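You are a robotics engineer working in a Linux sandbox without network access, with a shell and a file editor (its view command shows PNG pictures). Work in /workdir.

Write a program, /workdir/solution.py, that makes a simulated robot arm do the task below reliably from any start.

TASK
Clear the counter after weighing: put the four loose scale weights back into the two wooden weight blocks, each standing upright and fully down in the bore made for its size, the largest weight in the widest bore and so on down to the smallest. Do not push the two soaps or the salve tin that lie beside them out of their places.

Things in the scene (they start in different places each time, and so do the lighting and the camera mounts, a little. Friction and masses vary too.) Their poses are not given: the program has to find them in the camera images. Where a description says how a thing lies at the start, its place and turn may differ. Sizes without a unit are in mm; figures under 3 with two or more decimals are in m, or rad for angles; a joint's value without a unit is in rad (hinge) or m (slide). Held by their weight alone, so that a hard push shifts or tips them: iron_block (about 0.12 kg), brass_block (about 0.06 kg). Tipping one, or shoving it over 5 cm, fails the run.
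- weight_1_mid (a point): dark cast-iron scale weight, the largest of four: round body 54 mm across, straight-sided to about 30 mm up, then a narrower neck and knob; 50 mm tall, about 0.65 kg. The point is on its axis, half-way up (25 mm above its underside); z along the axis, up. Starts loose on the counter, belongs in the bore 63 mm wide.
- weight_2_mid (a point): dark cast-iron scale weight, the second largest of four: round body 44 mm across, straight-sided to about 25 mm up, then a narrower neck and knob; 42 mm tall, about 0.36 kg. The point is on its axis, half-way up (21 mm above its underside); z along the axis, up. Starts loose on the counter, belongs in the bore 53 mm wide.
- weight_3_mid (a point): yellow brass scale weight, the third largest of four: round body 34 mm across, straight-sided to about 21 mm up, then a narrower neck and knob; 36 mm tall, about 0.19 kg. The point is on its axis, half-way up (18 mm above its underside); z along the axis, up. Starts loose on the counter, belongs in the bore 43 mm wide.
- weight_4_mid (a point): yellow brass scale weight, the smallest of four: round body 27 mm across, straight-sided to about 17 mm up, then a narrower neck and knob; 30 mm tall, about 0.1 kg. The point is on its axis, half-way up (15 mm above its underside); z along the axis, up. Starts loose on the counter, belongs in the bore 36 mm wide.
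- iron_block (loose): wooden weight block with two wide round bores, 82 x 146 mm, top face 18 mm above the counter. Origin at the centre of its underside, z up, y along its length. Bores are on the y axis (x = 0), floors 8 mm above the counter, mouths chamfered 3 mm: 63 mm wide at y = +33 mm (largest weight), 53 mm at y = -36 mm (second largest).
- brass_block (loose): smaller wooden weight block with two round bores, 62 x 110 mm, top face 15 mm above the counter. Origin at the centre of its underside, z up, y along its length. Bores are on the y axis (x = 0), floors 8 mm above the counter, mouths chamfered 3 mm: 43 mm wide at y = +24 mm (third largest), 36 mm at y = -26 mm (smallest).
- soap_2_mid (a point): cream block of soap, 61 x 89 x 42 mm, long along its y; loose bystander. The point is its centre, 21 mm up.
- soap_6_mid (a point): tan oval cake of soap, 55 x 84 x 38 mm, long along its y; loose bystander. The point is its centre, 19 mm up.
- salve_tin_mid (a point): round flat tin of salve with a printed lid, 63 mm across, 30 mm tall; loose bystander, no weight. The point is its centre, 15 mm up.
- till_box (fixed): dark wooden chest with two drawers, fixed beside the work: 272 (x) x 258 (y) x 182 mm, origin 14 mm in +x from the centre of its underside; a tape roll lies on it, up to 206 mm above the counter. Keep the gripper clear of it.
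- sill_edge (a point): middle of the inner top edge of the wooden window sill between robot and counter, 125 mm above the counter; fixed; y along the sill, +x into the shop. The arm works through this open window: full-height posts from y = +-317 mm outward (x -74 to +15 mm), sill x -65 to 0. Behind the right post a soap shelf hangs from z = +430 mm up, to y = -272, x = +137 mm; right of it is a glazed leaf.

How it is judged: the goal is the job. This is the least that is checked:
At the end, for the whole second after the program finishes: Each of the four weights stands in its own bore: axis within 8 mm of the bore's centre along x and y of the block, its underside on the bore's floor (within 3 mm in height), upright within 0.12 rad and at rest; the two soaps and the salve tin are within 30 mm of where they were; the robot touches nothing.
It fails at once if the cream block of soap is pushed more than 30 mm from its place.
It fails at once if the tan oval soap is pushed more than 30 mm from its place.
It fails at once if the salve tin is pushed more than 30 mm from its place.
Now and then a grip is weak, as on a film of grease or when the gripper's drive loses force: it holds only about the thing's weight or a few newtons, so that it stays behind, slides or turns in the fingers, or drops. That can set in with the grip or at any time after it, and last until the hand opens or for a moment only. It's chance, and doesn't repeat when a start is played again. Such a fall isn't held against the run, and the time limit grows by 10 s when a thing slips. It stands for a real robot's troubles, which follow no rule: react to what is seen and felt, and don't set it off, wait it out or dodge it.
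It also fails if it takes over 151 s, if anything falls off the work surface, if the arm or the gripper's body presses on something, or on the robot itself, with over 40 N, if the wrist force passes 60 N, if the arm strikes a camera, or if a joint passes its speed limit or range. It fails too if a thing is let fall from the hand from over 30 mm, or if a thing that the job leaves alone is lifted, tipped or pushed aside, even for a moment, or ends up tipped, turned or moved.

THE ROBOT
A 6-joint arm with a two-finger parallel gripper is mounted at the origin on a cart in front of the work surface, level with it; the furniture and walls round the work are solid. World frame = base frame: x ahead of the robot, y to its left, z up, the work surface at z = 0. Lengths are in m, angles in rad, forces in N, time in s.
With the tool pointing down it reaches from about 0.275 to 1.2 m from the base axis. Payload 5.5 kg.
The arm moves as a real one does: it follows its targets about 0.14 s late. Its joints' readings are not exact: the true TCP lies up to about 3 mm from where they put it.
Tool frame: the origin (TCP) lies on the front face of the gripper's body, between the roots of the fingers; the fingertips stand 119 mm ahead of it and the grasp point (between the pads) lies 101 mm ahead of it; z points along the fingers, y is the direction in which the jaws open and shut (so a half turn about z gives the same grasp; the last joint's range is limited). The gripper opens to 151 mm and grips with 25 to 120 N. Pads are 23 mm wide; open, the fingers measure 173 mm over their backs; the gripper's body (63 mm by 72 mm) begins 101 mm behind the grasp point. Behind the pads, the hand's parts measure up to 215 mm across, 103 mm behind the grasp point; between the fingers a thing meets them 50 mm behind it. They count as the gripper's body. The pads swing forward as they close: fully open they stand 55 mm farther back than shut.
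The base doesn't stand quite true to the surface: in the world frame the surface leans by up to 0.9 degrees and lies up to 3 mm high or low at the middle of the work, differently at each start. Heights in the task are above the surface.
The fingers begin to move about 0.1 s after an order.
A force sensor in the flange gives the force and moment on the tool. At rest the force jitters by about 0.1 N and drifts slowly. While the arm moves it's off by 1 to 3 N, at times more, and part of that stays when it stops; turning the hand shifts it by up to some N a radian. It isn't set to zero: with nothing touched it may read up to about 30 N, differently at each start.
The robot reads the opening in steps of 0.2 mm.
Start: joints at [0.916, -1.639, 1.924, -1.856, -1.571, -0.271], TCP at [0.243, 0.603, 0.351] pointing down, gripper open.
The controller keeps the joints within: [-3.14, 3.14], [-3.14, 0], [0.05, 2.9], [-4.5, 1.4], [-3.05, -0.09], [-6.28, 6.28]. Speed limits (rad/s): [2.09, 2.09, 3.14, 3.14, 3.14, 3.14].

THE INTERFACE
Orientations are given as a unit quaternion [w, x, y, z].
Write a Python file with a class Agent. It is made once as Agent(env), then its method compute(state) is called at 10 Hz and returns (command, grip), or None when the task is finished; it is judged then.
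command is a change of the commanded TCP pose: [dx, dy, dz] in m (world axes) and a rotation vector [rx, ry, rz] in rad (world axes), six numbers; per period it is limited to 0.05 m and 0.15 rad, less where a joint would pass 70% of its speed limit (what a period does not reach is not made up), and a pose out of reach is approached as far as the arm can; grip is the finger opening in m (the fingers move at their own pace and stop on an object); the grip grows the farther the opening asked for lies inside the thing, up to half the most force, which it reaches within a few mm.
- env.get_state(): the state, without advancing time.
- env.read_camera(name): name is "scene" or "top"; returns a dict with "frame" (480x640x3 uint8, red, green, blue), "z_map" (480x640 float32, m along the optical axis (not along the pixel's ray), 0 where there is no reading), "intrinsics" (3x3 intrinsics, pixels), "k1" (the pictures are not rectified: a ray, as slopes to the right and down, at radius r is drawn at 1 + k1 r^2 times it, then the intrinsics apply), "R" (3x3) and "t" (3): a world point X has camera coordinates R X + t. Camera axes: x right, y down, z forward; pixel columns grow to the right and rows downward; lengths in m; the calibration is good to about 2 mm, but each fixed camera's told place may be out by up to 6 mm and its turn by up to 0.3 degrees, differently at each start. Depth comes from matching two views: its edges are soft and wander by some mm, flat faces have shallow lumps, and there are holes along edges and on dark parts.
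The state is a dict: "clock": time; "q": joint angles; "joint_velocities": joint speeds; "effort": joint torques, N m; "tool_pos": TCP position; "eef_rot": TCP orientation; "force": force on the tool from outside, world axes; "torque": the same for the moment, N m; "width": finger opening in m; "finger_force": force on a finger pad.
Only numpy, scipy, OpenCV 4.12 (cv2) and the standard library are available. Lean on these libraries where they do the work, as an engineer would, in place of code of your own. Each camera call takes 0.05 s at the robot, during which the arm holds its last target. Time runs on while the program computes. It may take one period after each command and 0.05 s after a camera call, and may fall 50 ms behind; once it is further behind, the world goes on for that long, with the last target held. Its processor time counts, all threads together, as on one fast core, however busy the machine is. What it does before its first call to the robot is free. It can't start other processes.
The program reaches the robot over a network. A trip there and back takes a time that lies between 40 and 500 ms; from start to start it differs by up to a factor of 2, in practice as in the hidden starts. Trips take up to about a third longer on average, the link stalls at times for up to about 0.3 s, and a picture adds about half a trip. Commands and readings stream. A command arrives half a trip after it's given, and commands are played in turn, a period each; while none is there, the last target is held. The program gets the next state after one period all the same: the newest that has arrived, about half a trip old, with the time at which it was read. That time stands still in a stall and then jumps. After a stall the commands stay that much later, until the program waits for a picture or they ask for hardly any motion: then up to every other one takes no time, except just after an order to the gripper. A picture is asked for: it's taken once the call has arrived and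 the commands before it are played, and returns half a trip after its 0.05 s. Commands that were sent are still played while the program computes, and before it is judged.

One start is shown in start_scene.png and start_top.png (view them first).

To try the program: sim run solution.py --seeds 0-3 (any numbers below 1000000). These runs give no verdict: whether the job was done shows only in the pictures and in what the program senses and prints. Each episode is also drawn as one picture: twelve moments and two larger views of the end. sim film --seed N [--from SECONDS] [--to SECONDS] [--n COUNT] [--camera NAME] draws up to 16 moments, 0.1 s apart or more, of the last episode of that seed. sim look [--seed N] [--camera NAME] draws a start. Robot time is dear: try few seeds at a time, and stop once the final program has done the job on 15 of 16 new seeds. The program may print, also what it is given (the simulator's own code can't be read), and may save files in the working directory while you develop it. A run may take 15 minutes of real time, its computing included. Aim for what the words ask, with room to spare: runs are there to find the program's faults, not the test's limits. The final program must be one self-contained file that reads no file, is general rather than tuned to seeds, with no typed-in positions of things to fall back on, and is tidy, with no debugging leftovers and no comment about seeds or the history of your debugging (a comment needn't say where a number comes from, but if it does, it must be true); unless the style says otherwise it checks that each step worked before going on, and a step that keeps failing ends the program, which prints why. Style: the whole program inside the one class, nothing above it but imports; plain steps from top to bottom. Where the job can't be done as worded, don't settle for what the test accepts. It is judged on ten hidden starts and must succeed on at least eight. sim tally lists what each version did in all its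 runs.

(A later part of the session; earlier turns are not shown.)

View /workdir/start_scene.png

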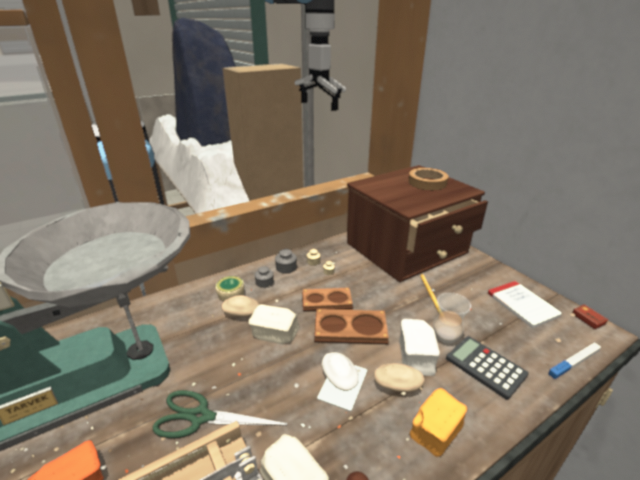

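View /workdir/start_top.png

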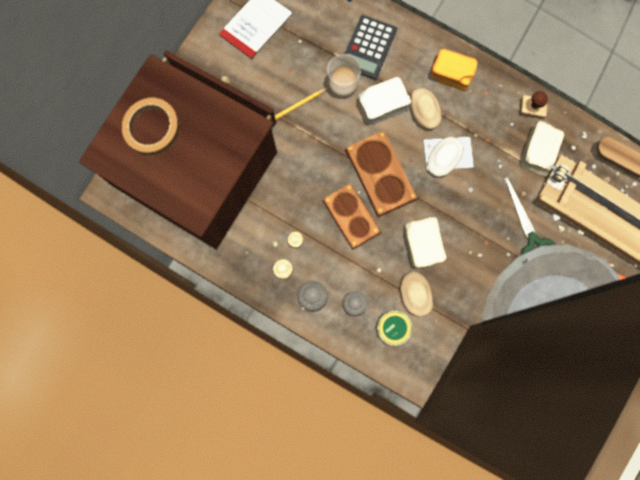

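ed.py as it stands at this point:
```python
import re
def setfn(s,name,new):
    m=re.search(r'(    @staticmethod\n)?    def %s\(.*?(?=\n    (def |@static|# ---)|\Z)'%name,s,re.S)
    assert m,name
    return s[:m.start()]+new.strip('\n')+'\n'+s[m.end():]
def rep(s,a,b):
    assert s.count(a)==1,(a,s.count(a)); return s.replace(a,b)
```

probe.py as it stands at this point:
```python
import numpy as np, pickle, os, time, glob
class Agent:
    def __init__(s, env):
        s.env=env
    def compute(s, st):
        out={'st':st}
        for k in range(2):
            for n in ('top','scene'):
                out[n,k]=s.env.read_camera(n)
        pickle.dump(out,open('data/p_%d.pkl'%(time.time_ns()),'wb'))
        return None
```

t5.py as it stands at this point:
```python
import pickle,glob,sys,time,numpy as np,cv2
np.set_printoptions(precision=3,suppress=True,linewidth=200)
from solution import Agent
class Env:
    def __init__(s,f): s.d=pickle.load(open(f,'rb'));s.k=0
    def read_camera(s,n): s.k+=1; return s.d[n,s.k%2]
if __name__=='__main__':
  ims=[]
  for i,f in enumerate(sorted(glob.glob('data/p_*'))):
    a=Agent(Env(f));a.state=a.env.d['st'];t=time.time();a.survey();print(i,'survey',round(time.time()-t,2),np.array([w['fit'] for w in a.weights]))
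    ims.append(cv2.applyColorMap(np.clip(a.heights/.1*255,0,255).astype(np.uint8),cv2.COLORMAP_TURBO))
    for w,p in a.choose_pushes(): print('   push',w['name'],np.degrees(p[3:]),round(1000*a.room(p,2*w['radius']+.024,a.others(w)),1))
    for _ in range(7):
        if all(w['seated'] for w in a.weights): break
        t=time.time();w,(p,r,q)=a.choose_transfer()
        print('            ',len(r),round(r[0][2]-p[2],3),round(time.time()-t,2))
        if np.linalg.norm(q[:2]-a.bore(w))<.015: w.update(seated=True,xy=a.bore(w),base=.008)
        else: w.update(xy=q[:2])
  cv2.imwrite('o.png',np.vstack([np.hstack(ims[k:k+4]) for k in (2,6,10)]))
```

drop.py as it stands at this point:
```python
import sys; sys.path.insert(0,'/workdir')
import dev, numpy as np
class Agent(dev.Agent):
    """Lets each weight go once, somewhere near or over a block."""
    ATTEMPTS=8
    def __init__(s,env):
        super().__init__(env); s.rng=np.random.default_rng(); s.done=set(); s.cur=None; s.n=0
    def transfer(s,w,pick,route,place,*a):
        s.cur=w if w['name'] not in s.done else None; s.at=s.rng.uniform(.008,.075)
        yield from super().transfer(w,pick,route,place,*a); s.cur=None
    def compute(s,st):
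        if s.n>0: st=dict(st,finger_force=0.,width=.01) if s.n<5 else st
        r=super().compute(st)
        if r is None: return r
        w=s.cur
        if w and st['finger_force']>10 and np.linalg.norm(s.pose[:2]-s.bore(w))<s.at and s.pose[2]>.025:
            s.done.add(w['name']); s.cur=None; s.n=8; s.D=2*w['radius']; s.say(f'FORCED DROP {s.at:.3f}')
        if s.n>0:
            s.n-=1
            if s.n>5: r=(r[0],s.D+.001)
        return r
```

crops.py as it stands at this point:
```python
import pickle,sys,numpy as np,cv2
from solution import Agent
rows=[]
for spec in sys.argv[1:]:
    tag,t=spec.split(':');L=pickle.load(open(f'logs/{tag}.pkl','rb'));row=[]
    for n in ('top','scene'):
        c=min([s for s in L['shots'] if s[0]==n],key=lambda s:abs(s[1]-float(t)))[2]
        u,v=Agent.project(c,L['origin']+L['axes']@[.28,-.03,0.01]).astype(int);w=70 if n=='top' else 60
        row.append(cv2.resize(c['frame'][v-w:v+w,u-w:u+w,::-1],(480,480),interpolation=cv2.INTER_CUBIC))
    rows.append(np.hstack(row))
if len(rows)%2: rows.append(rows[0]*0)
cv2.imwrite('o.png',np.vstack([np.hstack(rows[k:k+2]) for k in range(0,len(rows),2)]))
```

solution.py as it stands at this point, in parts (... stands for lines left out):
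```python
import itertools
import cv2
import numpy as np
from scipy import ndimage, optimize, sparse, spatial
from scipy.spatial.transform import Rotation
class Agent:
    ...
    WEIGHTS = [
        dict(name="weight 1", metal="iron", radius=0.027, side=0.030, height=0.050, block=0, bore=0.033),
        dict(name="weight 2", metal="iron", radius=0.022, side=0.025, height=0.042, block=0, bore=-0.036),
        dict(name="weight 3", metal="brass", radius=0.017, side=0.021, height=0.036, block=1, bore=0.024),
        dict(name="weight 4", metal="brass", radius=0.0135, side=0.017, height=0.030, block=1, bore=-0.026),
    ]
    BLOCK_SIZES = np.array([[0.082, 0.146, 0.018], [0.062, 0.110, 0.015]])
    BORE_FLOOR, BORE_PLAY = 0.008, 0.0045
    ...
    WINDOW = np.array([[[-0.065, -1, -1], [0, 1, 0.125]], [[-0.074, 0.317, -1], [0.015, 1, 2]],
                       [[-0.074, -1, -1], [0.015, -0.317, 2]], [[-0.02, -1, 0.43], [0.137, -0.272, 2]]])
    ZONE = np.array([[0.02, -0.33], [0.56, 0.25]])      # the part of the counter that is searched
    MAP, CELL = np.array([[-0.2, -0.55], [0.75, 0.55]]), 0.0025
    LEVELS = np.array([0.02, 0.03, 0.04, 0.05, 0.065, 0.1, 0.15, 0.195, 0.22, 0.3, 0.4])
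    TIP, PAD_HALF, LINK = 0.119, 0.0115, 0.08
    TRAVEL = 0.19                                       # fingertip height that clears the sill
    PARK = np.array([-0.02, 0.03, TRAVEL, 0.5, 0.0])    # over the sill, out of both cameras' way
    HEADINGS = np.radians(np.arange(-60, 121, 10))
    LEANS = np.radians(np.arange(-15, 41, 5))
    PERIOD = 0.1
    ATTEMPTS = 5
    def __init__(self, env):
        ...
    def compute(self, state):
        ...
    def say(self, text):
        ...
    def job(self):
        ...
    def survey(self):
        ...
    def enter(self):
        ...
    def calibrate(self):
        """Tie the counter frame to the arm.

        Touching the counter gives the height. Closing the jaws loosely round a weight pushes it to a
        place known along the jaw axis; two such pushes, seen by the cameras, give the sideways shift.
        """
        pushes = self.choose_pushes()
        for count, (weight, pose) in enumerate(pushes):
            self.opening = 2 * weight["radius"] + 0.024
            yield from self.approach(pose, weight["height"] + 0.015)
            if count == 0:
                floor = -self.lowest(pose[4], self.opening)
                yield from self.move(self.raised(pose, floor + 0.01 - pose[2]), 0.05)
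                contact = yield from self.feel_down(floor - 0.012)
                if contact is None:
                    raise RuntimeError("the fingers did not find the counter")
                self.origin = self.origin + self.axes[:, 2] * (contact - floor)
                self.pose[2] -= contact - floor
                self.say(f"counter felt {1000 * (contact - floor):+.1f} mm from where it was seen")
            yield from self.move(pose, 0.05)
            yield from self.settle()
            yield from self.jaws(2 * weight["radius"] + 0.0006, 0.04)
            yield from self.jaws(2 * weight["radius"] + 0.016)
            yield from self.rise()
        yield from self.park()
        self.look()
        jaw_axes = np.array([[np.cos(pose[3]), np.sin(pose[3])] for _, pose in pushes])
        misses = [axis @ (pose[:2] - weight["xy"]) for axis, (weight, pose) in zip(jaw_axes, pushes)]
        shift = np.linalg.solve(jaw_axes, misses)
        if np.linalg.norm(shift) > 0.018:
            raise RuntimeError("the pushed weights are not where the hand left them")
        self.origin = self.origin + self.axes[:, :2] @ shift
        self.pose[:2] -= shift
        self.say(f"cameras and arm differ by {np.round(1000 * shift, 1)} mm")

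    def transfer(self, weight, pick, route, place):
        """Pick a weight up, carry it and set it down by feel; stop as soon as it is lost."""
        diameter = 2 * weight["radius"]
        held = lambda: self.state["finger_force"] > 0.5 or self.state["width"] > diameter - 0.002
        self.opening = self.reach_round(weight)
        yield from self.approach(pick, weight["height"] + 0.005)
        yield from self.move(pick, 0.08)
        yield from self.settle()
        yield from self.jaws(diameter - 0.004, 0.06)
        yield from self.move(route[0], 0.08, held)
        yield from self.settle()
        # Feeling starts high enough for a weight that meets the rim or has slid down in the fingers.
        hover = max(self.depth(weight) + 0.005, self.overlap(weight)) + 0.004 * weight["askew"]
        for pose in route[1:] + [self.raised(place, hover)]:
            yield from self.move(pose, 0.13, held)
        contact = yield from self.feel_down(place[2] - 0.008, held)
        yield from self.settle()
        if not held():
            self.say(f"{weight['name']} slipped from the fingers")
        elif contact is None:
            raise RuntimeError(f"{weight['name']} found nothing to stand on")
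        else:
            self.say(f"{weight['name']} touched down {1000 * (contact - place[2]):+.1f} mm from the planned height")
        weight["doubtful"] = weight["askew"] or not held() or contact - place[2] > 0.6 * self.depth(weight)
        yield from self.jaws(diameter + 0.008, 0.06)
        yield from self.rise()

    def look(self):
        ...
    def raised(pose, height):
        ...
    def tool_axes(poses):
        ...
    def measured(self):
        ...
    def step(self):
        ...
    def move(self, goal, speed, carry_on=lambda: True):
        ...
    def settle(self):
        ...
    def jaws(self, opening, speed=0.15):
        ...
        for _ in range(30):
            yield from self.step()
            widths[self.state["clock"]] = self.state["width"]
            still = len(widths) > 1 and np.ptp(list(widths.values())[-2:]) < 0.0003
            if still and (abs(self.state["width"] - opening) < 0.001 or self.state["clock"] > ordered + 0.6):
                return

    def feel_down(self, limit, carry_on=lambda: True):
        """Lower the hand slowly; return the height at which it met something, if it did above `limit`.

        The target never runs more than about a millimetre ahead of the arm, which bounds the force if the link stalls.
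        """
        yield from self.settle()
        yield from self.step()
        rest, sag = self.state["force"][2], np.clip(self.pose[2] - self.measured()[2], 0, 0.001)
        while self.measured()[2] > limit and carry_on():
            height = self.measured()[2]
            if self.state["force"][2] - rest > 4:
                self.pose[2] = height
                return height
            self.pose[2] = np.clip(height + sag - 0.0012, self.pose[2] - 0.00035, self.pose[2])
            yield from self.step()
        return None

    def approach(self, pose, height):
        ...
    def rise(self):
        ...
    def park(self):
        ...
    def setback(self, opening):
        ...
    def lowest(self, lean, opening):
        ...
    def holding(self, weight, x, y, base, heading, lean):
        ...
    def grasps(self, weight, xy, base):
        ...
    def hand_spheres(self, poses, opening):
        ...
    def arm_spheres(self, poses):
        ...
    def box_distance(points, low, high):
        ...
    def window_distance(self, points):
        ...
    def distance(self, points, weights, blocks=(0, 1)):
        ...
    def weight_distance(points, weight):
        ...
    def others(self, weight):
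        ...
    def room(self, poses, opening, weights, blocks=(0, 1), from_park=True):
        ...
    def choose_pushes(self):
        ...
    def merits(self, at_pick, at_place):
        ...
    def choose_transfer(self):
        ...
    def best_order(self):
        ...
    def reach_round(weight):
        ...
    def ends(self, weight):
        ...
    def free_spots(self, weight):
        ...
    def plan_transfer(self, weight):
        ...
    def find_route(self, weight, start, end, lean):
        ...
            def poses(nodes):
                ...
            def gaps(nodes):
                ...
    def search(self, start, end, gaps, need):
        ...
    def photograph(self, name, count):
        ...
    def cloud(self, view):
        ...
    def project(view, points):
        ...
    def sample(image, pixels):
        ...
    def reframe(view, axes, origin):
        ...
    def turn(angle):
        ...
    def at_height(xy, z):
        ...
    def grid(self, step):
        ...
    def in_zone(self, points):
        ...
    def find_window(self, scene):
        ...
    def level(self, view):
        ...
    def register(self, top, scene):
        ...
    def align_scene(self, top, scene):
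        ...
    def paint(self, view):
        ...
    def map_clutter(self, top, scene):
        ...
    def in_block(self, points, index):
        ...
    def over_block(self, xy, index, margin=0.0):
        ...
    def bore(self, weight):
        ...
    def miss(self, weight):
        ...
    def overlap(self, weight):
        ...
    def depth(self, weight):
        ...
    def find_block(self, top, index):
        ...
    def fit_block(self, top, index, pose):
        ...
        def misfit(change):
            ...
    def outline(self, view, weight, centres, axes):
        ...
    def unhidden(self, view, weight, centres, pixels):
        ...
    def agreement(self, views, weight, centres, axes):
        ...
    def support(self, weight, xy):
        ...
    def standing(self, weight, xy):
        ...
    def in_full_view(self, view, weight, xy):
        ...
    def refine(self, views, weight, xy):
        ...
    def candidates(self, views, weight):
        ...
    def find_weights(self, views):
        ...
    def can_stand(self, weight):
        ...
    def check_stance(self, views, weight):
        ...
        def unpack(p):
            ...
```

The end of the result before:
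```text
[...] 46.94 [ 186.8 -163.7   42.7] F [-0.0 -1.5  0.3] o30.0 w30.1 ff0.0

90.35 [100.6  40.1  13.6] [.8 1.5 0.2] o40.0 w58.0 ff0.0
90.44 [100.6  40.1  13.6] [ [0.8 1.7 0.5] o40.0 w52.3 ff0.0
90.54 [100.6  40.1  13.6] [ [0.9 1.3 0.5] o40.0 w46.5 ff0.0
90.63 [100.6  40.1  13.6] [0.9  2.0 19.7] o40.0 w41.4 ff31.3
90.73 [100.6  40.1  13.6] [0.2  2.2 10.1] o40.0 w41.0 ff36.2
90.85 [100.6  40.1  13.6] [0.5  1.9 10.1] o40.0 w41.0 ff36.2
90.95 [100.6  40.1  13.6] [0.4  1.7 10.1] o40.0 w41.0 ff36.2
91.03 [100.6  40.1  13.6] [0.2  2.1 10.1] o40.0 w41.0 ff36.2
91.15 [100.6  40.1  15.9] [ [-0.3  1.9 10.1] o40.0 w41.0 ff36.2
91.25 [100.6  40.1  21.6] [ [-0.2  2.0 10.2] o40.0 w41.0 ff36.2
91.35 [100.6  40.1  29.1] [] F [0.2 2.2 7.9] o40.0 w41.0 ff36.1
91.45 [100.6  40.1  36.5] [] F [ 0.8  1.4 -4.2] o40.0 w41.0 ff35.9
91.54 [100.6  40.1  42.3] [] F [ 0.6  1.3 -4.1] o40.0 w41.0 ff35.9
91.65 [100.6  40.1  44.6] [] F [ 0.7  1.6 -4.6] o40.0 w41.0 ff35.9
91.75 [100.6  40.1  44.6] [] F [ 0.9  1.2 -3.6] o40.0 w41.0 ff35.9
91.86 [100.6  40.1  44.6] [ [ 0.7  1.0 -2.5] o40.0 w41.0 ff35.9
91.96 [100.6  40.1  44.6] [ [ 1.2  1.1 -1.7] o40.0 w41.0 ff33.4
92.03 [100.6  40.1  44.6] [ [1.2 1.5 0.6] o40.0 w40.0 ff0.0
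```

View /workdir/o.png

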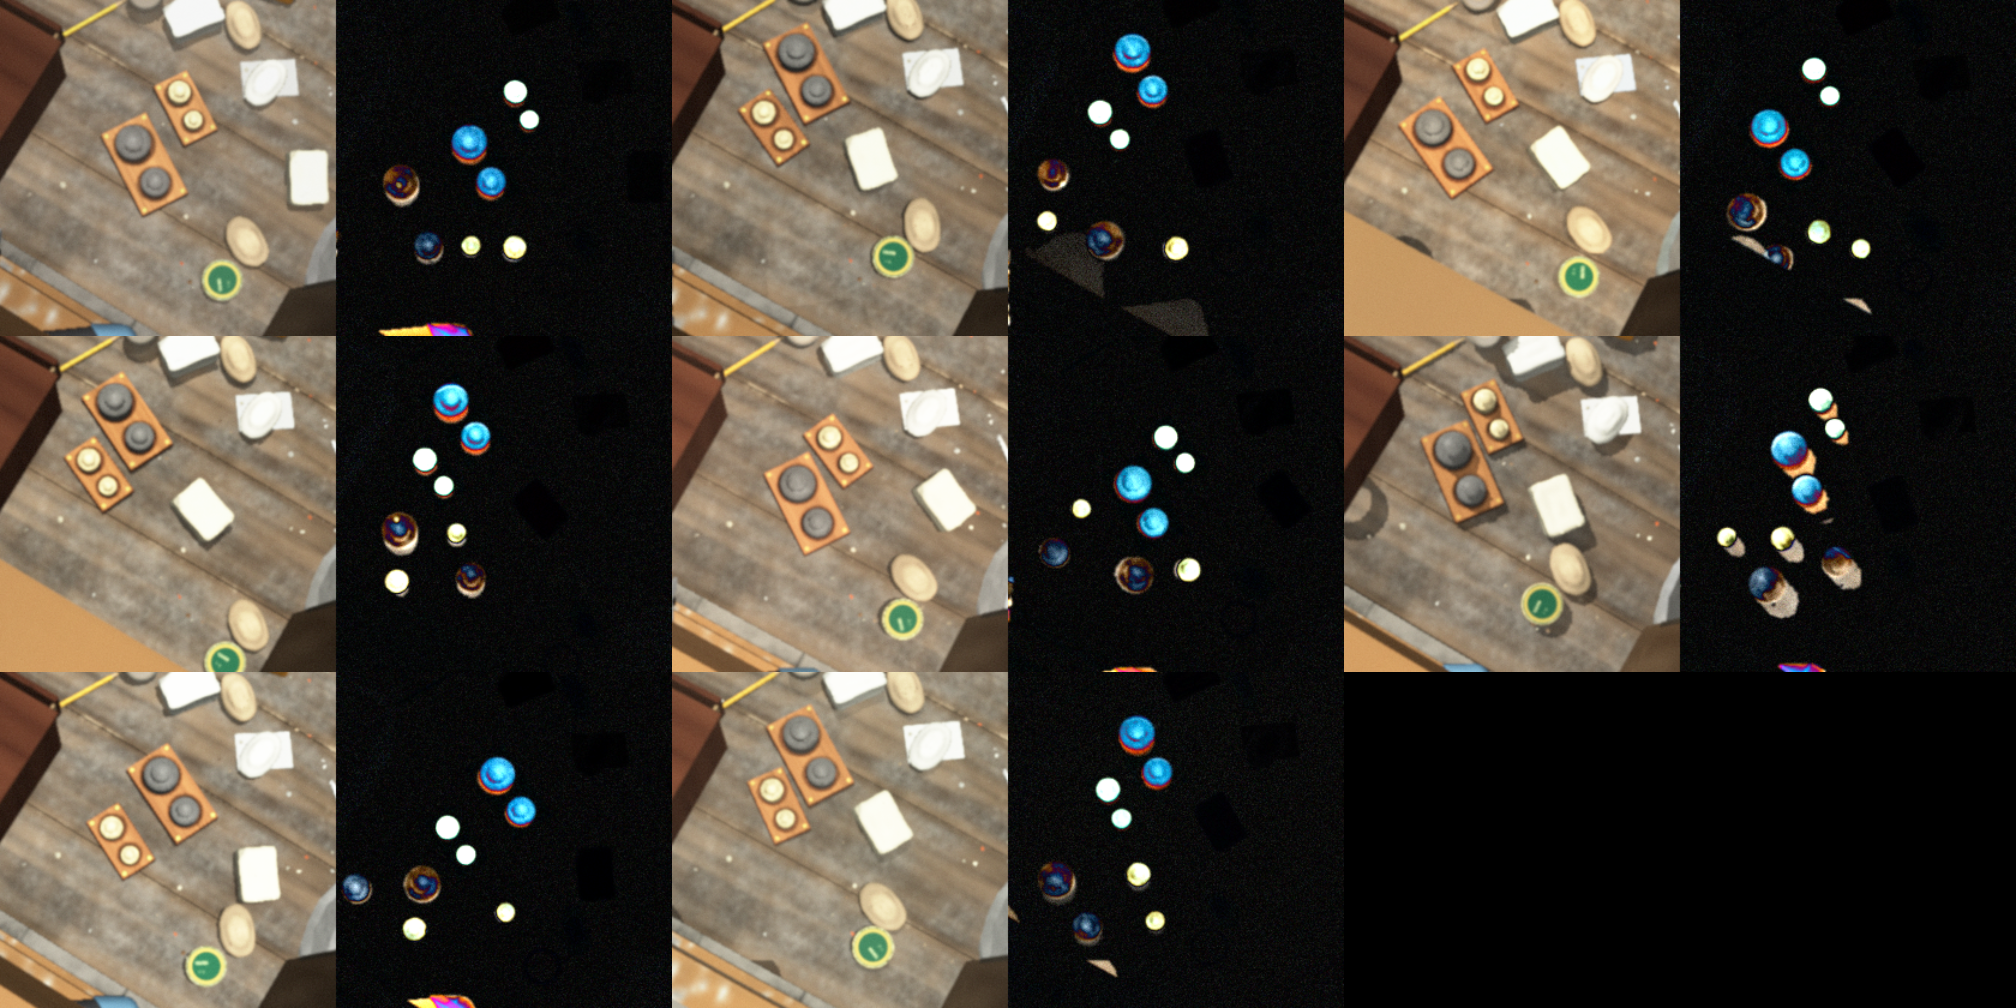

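```bash
cd /workdir; cat > e9.py <<'E'
from ed import *
s=open('solution.py').read()
s=rep(s,"def feel_down(self, limit, carry_on","def feel_down(self, limit, speed, carry_on")
s=rep(s,"height + sag - 0.0012, self.pose[2] - 0.00035,","height + sag - 0.35 * speed, self.pose[2] - speed * self.PERIOD,")
s=rep(s,"self.feel_down(floor - 0.012)","self.feel_down(floor - 0.012, 0.0024)")
s=rep(s,"place[2] - 0.008, held)","place[2] - 0.008, 0.0035, held)")
s=rep(s,"The target never runs more than about a millimetre ahead of the arm, which bounds the force if the link stalls.","The target never runs more than 0.35 s ahead of the arm, which bounds the force if the link stalls.")
open('solution.py','w').write(s)
s=open('drop.py').read()
s=rep(s,"s.cur=w if w['name'] not in s.done else None; s.at=s.rng.uniform(.008,.075)","s.cur=w if w['name'] not in s.done and len(s.done)<2 and w['name']!='weight 2' else None; s.at=s.rng.uniform(.006,.028)")
s=rep(s,"np.linalg.norm(s.pose[:2]-s.bore(w))<s.at","any(s.over_block(s.pose[:2],i,.016-s.at) for i in (0,1))")
open('drop.py','w').write(s)
E
python3 e9.py; mkdir -p old; mv data/* old/; sim run probe.py --seeds 100-129 | tail -1;  OMP_NUM_THREADS=1 timeout 900 python3 t5.py 2>&1 | paste -s -d' ' | sed 's/ \+/ /g; s/\([0-9]* survey\)/\n\1/g; s/0.0 s weight/|/g; s/ mm of room//g; s/to its bore,//g; s/push weight//g'; timeout 2000 sim run drop.py --seeds 14-17 | grep -v drawn
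```

```text
30 run

0 survey 3.24 [0.72 0.707 0.732 0.719]  1 [-50. 0.] 29.0  4 [40. 15.] 13.5 | 4:  12, [30. 30. 30.] 2 0.029 0.15 | 1:  12, [10. 10. 10.] 2 0.036 0.09 | 2:  13, [ 20. -30. -20.] 2 0.031 0.07 | 3:  13, [30. 10. 10.] 3 0.03 0.16 
1 survey 3.02 [0.728 0.677 0.752 0.763]  1 [-30. 0.] 20.0  4 [60. 15.] 16.5 | 2:  17, [40. 20. 20.] 3 0.031 0.23 | 1:  9, [ 30. 110. 30.] 2 0.036 0.09 | 3:  12, [30. 50. 60.] 2 0.03 0.07 | 4:  10, [ 25. -10. -10.] 2 0.029 0.04 
2 survey 3.6 [0.701 0.623 0.678 0.607]  4 [-10. -5.] 14.2  1 [70. 10.] 17.1 | 2:  14, [30. 20. 20.] 2 0.031 0.23 | 1:  6, [20. 40. 40.] 4 0.036 0.31 | 4:  15, [ 20. 120. 60.] 3 0.029 0.3 | 3:  10, [15. 20. 10.] 2 0.03 0.07 
3 survey 3.98 [0.64 0.772 0.758 0.735]  4 [-40. -10.] 15.5  1 [40. 25.] 17.4 | 2:  12, [ 35. -30. 20.] 3 0.031 0.41 | 1:  5, [25. 30. 30.] 3 0.036 0.3 | 4:  10, [ 25. 120. 60.] 2 0.029 0.11 | 3:  11, [25. 20. 10.] 2 0.03 0.07 
4 survey 3.41 [0.729 0.754 0.733 0.749]  2 [-50. -5.] 17.5  1 [40. 15.] 17.6 | 4:  19, [30. 30. 30.] 2 0.029 0.24 | 3:  7, [20. 20. 20.] 2 0.03 0.14 | 2:  13, [ 20. 110. 60.] 2 0.031 0.08 | 1:  10, [15. 10. 10.] 3 0.036 0.14 
5 survey 2.88 [0.635 0.593 0.729 0.71 ]  4 [-60. 0.] 22.0  3 [30. 10.] 22.3 | 4: to a free spot, 7, [ 5. 40. 40.] 2 0.048 0.38 | 4:  12, [ 40. 100. 40.] 2 0.029 0.21 | 3:  8, [35. 60. 20.] 2 0.03 0.14 | 1:  13, [20. 40. 40.] 2 0.036 0.09 | 2:  7, [ 30. 10. -10.] 2 0.031 0.07 
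6 survey 3.84 [0.668 0.678 0.752 0.728]  3 [-60. 0.] 14.8  2 [30. 10.] 15.0 | 1:  13, [30. 40. 70.] 2 0.036 0.26 | 2:  8, [20. 0. 0.] 2 0.031 0.16 | 4:  12, [ 30. -30. 30.] 4 0.029 0.34 | 3:  5, [20. 40. 20.] 2 0.072 0.35 Traceback (most recent call last): File "/workdir/t5.py", line 10, in <module> a=Agent(Env(f));a.state=a.env.d['st'];t=time.time();a.survey();print(i,'survey',round(time.time()-t,2),np.array([w['fit'] for w in a.weights])) ~~~~~~~~^^ File "/workdir/solution.py", line 78, in
 survey axes, origin = self.find_window(scene) ~~~~~~~~~~~~~~~~^^^^^^^ File "/workdir/solution.py", line 577, in find_window raise RuntimeError("the window posts are not in sight") RuntimeError: the window posts are not in sight
seed 14: ran (149.43 s, 13.73 s of it while the program computed)
  peaks (forces smoothed over 0.04 s; joint_speed as a share of its limit): {'wrist_N': 18.76, 'joint_speed': 0.43}
  printed:
    tag 920972868
     13.9 s  counter felt -2.1 mm from where it was seen
     25.6 s  cameras and arm differ by [ 5.6 -4.2] mm
     25.6 s  weight 2: to its bore, 10 mm of room, [20. 40. 30.]
     38.5 s  weight 2 touched down +1.1 mm from the planned height
     41.7 s  weight 1: to its bore, 1 mm of room, [10. 30. 30.]
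     50.1 s  FORCED DROP 0.012
     51.5 s  weight 1 touched down +27.9 mm from the planned height
     54.5 s  free fit weight 1 0.568 vs 0.470 stand False base 0.0 0.0024 tilt 25 miss 0.0651
     54.5 s  weight 1 does not stand flat
     54.5 s  weight 4: to its bore, 16 mm of room, [30. 20. 20.]
     61.3 s  FORCED DROP 0.018
     62.2 s  weight 4 slipped from the fingers
     65.1 s  free fit weight 1 0.573 vs 0.476 stand False base 0.0 0.0018 tilt 46 miss 0.0647
     65.1 s  weight 1 does not stand flat
     65.1 s  free fit weight 4 0.674 vs 0.589 stand True base 0.0 -0.0022 tilt 80 miss 0.0656
     65.1 s  weight 4 does not stand flat
     65.1 s  weight 4: to a free spot, 11 mm of room, [35. 10. 10.]
     78.4 s  weight 4 touched down +0.7 mm from the planned height
     81.7 s  free fit weight 1 0.578 vs 0.476 stand False base 0.0 0.0054 tilt 24 miss 0.0647
     81.7 s  weight 1 does not stand flat
     81.7 s  free fit weight 4 0.711 vs 0.592 stand True base 0.0 -0.0030 tilt 114 miss 0.0757
     81.7 s  weight 4 does not stand flat
     81.7 s  weight 4: to a free spot, 12 mm of room, [35. 10. 10.]
     94.8 s  weight 4 touched down +0.5 mm from the planned height
     98.0 s  free fit weight 1 0.578 vs 0.467 stand False base 0.0 0.0052 tilt 24 miss 0.0652
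     98.0 s  weight 1 does not stand flat
     98.0 s  free fit weight 4 0.700 vs 0.590 stand True base 0.0 -0.0030 tilt 116 miss 0.0736
     98.0 s  weight 4 does not stand flat
     98.0 s  weight 4: to a free spot, 12 mm of room, [35. 10. 10.]
    111.7 s  weight 4 touched down +0.6 mm from the planned height
    115.0 s  free fit weight 1 0.572 vs 0.469 stand False base 0.0 0.0020 tilt 46 miss 0.0651
    115.0 s  weight 1 does not stand flat
    115.0 s  free fit weight 4 0.701 vs 0.601 stand True base 0.0 -0.0030 tilt 115 miss 0.0741
    115.0 s  weight 4 does not stand flat
    115.0 s  weight 4: to a free spot, 12 mm of room, [35. 10. 10.]
    129.4 s  weight 4 touched down +0.7 mm from the planned height
    132.6 s  free fit weight 1 0.581 vs 0.478 stand False base 0.0 0.0061 tilt 22 miss 0.0650
    132.6 s  weight 1 does not stand flat
    132.6 s  free fit weight 4 0.717 vs 0.594 stand True base 0.0 -0.0030 tilt 118 miss 0.0731
    132.6 s  weight 4 does not stand flat
    132.6 s  weight 4: to a free spot, 12 mm of room, [35. 10. 10.]
    146.3 s  weight 4 touched down +0.6 mm from the planned height
    DEV STOP
seed 15: ran (150.19 s, 14.81 s of it while the program computed)
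  peaks (forces smoothed over 0.04 s; joint_speed as a share of its limit): {'wrist_N': 18.92, 'joint_speed': 0.45}
  printed:
    tag 920791209
     13.3 s  counter felt +1.2 mm from where it was seen
     24.9 s  cameras and arm differ by [ 2.4 -3.3] mm
     24.9 s  weight 4: to its bore, 14 mm of room, [25. 10. 10.]
     31.4 s  FORCED DROP 0.019
     32.3 s  weight 4 slipped from the fingers
     35.2 s  free fit weight 4 0.765 vs 0.678 stand True base 0.0 -0.0029 tilt 118 miss 0.0868
     35.2 s  weight 4 does not stand flat
     35.2 s  weight 4: to a free spot, 13 mm of room, [30. 10. 10.]
     47.9 s  weight 4 touched down +0.5 mm from the planned height
     50.9 s  free fit weight 4 0.724 vs 0.644 stand True base 0.0 -0.0016 tilt 104 miss 0.0966
     50.9 s  weight 4 does not stand flat
     50.9 s  weight 4: to a free spot, 13 mm of room, [30. 10. 10.]
     64.1 s  weight 4 touched down +0.7 mm from the planned height
     67.2 s  free fit weight 4 0.719 vs 0.645 stand True base 0.0 0.0001 tilt 111 miss 0.0972
     67.2 s  weight 4 does not stand flat
     67.2 s  weight 4: to a free spot, 13 mm of room, [30. 10. 10.]
     80.6 s  weight 4 touched down +0.8 mm from the planned height
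     83.6 s  free fit weight 4 0.735 vs 0.651 stand True base 0.0 -0.0007 tilt 105 miss 0.0969
     83.6 s  weight 4 does not stand flat
     83.6 s  weight 4: to a free spot, 13 mm of room, [30. 10. 10.]
     97.0 s  weight 4 touched down +0.7 mm from the planned height
    100.1 s  free fit weight 4 0.731 vs 0.656 stand True base 0.0 -0.0003 tilt 59 miss 0.0972
    100.1 s  weight 4 does not stand flat
    100.1 s  weight 4: to a free spot, 13 mm of room, [30. 10. 10.]
    112.8 s  weight 4 touched down +0.4 mm from the planned height
    115.8 s  free fit weight 4 0.689 vs 0.633 stand True base 0.0 0.0015 tilt 26 miss 0.0907
    115.8 s  weight 2: to its bore, 16 mm of room, [30. 10. 10.]
    129.0 s  weight 2 touched down +0.7 mm from the planned height
    131.9 s  weight 4: to its bore, 15 mm of room, [30. 30. 30.]
    143.7 s  weight 4 touched down +0.9 mm from the planned height
    147.0 s  weight 3: to a free spot, 12 mm of room, [ -5. -10. -30.]
    DEV STOP
seed 16: ran (149.51 s, 12.28 s of it while the program computed)
  peaks (forces smoothed over 0.04 s; joint_speed as a share of its limit): {'wrist_N': 20.23, 'joint_speed': 0.44}
  printed:
    tag 920967171
     13.4 s  counter felt -0.3 mm from where it was seen
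     24.8 s  cameras and arm differ by [ 0.  -0.3] mm
     24.8 s  weight 2: to its bore, 11 mm of room, [25. 50. 50.]
     37.3 s  weight 2 touched down +0.4 mm from the planned height
     40.7 s  weight 1: to its bore, 4 mm of room, [ 40. -30. -60.]
     50.6 s  FORCED DROP 0.020
     51.6 s  weight 1 slipped from the fingers
     54.6 s  free fit weight 1 0.560 vs 0.455 stand True base 0.0 -0.0050 tilt 84 miss 0.2220
     54.6 s  weight 1 does not stand flat
     54.6 s  free fit weight 2 0.786 vs 0.769 stand False base 0.008 0.0089 tilt 5 miss 0.0060
     54.6 s  weight 2 does not stand flat
     54.6 s  weight 2: to a free spot, 13 mm of room, [25. 60. 60.]
     70.1 s  weight 2 touched down +1.1 mm from the planned height
     72.9 s  free fit weight 1 0.491 vs 0.426 stand True base 0.0 -0.0034 tilt 87 miss 0.2227
     72.9 s  weight 1 does not stand flat
     72.9 s  free fit weight 2 0.736 vs 0.731 stand True base 0.0 -0.0016 tilt 10 miss 0.1761
     72.9 s  weight 1: to a free spot, 11 mm of room, [ 40.  60. -10.]
     89.3 s  weight 1 touched down -0.6 mm from the planned height
     92.7 s  free fit weight 1 0.635 vs 0.494 stand True base 0.0 -0.0033 tilt 85 miss 0.3289
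     92.7 s  weight 1 does not stand flat
     92.7 s  weight 1: to a free spot, 13 mm of room, [ 30. -10. -10.]
    107.3 s  weight 1 touched down +0.4 mm from the planned height
    110.5 s  free fit weight 1 0.620 vs 0.489 stand True base 0.0 -0.0033 tilt 86 miss 0.3279
    110.5 s  weight 1 does not stand flat
    110.5 s  weight 1: to a free spot, 13 mm of room, [ 30. -10. -10.]
    125.0 s  weight 1 touched down +0.4 mm from the planned height
    128.0 s  free fit weight 1 0.623 vs 0.489 stand True base 0.0 -0.0033 tilt 85 miss 0.3279
    128.0 s  weight 1 does not stand flat
    128.0 s  weight 1: to a free spot, 13 mm of room, [ 30. -10. -10.]
    142.9 s  weight 1 touched down +0.4 mm from the planned height
    146.0 s  free fit weight 1 0.627 vs 0.492 stand True base 0.0 -0.0028 tilt 85 miss 0.3277
    146.0 s  weight 1 does not stand flat
    146.0 s  weight 1: to a free spot, 13 mm of room, [ 30. -10. -10.]
    DEV STOP
seed 17: ran (149.46 s, 10.61 s of it while the program computed)
  peaks (forces smoothed over 0.04 s; joint_speed as a share of its limit): {'wrist_N': 22.78, 'joint_speed': 0.43}
  printed:
    tag 920393881
     12.2 s  counter felt +0.5 mm from where it was seen
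     24.4 s  cameras and arm differ by [ 4.5 -2.5] mm
     24.4 s  weight 2: to its bore, 14 mm of room, [20. 20. 20.]
     36.6 s  weight 2 touched down +0.5 mm from the planned height
     39.5 s  weight 4: to its bore, 13 mm of room, [ 35. 100.  70.]
     47.0 s  FORCED DROP 0.016
     48.2 s  weight 4 slipped from the fingers
     51.4 s  free fit weight 4 0.787 vs 0.693 stand True base 0.0 -0.0029 tilt 108 miss 0.1681
     51.4 s  weight 4 does not stand flat
     51.4 s  weight 4: to a free spot, 13 mm of room, [  5. -20. -20.]
     64.4 s  weight 4 touched down +0.7 mm from the planned height
     67.4 s  free fit weight 4 0.784 vs 0.677 stand True base 0.0 -0.0029 tilt 112 miss 0.2159
     67.4 s  weight 4 does not stand flat
     67.4 s  weight 4: to a free spot, 13 mm of room, [  5. -20. -20.]
     79.6 s  weight 4 touched down +1.0 mm from the planned height
     82.6 s  free fit weight 4 0.760 vs 0.678 stand True base 0.0 0.0019 tilt 38 miss 0.2166
     82.6 s  weight 4 does not stand flat
     82.6 s  weight 4: to a free spot, 12 mm of room, [  5. -10. -10.]
     94.8 s  weight 4 touched down +2.6 mm from the planned height
     97.5 s  free fit weight 4 0.739 vs 0.696 stand True base 0.0 -0.0018 tilt 87 miss 0.2193
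     97.5 s  weight 4: to its bore, 12 mm of room, [25. 20. 20.]
    110.7 s  weight 4 touched down +1.5 mm from the planned height
    113.9 s  weight 3: to its bore, 7 mm of room, [ 20. -30.  20.]
    121.6 s  FORCED DROP 0.023
    122.8 s  weight 3 slipped from the fingers
    125.7 s  free fit weight 3 0.743 vs 0.727 stand True base 0.008 0.0070 tilt 10 miss 0.0937
    125.7 s  weight 3: to its bore, 0 mm of room, [15. 20. 20.]
    137.3 s  weight 3 touched down +1.5 mm from the planned height
    140.7 s  weight 1: to its bore, 12 mm of room, [20.  0.  0.]
    DEV STOP
4 run
```

```bash
cd /workdir; sed -i 's/\[.28,-.03,0.01\]/[.22,-.05,0.01]/; s/w=70 if n==.top. else 60/w=95 if n=="top" else 75/' crops.py; python3 crops.py 920972868:65 920791209:35 920967171:54 920967171:92 920393881:51 920393881:97; cat > t10.py <<'E'
from t5 import *
ims=[]
for i,f in enumerate(sorted(glob.glob('data/p_*'))):
    a=Agent(Env(f));sc=a.photograph('scene',2)
    try: ax,o=a.find_window(sc);print(i,o,np.degrees(np.arctan2(ax[1,0],ax[0,0])))
    except RuntimeError as e:
        print(i,e);P=a.cloud(sc).reshape(-1,3);im=np.zeros((480,640,3),np.uint8)
        for lo,hi,col in [(.06,.11,(0,255,0)),(.31,.41,(0,0,255))]:
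            Q=P[(P[:,2]>lo)&(P[:,2]<hi)];ij=((np.array([.9,.7])-Q[:,:2])/.002).astype(int);ok=(ij>=0).all(1)&(ij<[480,640]).all(1);im[tuple(ij[ok].T)]=col
        ims.append(np.hstack([sc['rgb'][...,::-1].astype(np.uint8),im]))
cv2.imwrite('h.png',np.vstack(ims))
E
python3 t10.py
```

View /workdir/o.png

View /workdir/h.png

```text
0 [0.374 0.181 0.   ] -30.157590374451175
1 [0.371 0.181 0.   ] -29.890482166579485
2 [0.377 0.196 0.   ] -30.265507363337377
3 [0.373 0.194 0.   ] -30.18056713081911
4 [0.376 0.189 0.   ] -30.05348804621642
5 [0.369 0.19  0.   ] -29.697208303635634
6 [0.382 0.186 0.   ] -30.147830034127228
7 the window posts are not in sight
8 [0.369 0.19  0.   ] -30.376156427891583
9 [0.375 0.205 0.   ] -30.22425985093967
10 [0.372 0.185 0.   ] -30.226616266203322
11 [0.37  0.199 0.   ] -30.38326665481757
12 [0.366 0.189 0.   ] -29.713259248185164
13 [0.378 0.187 0.   ] -30.232141889241863
14 [0.374 0.192 0.   ] -29.951158152071294
15 [0.378 0.185 0.   ] -30.31131061191148
16 [0.368 0.191 0.   ] -29.67314554718968
17 [0.363 0.19  0.   ] -29.808902387132854
18 [0.361 0.187 0.   ] -29.613060373061078
19 [0.371 0.179 0.   ] -30.274024609232388
20 [0.378 0.187 0.   ] -30.159028129271462
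21 [0.372 0.198 0.   ] -30.195170075264585
22 [0.374 0.19  0.   ] -30.258199060925463
23 [0.377 0.183 0.   ] -30.35712752086392
24 the window posts are not in sight
25 [0.374 0.198 0.   ] -30.16005948783614
26 [0.372 0.206 0.   ] -30.20735513274389
27 [0.367 0.192 0.   ] -30.388068277804084
28 [0.374 0.19  0.   ] -30.012780118763143
29 [0.365 0.187 0.   ] -30.221930756432695
```

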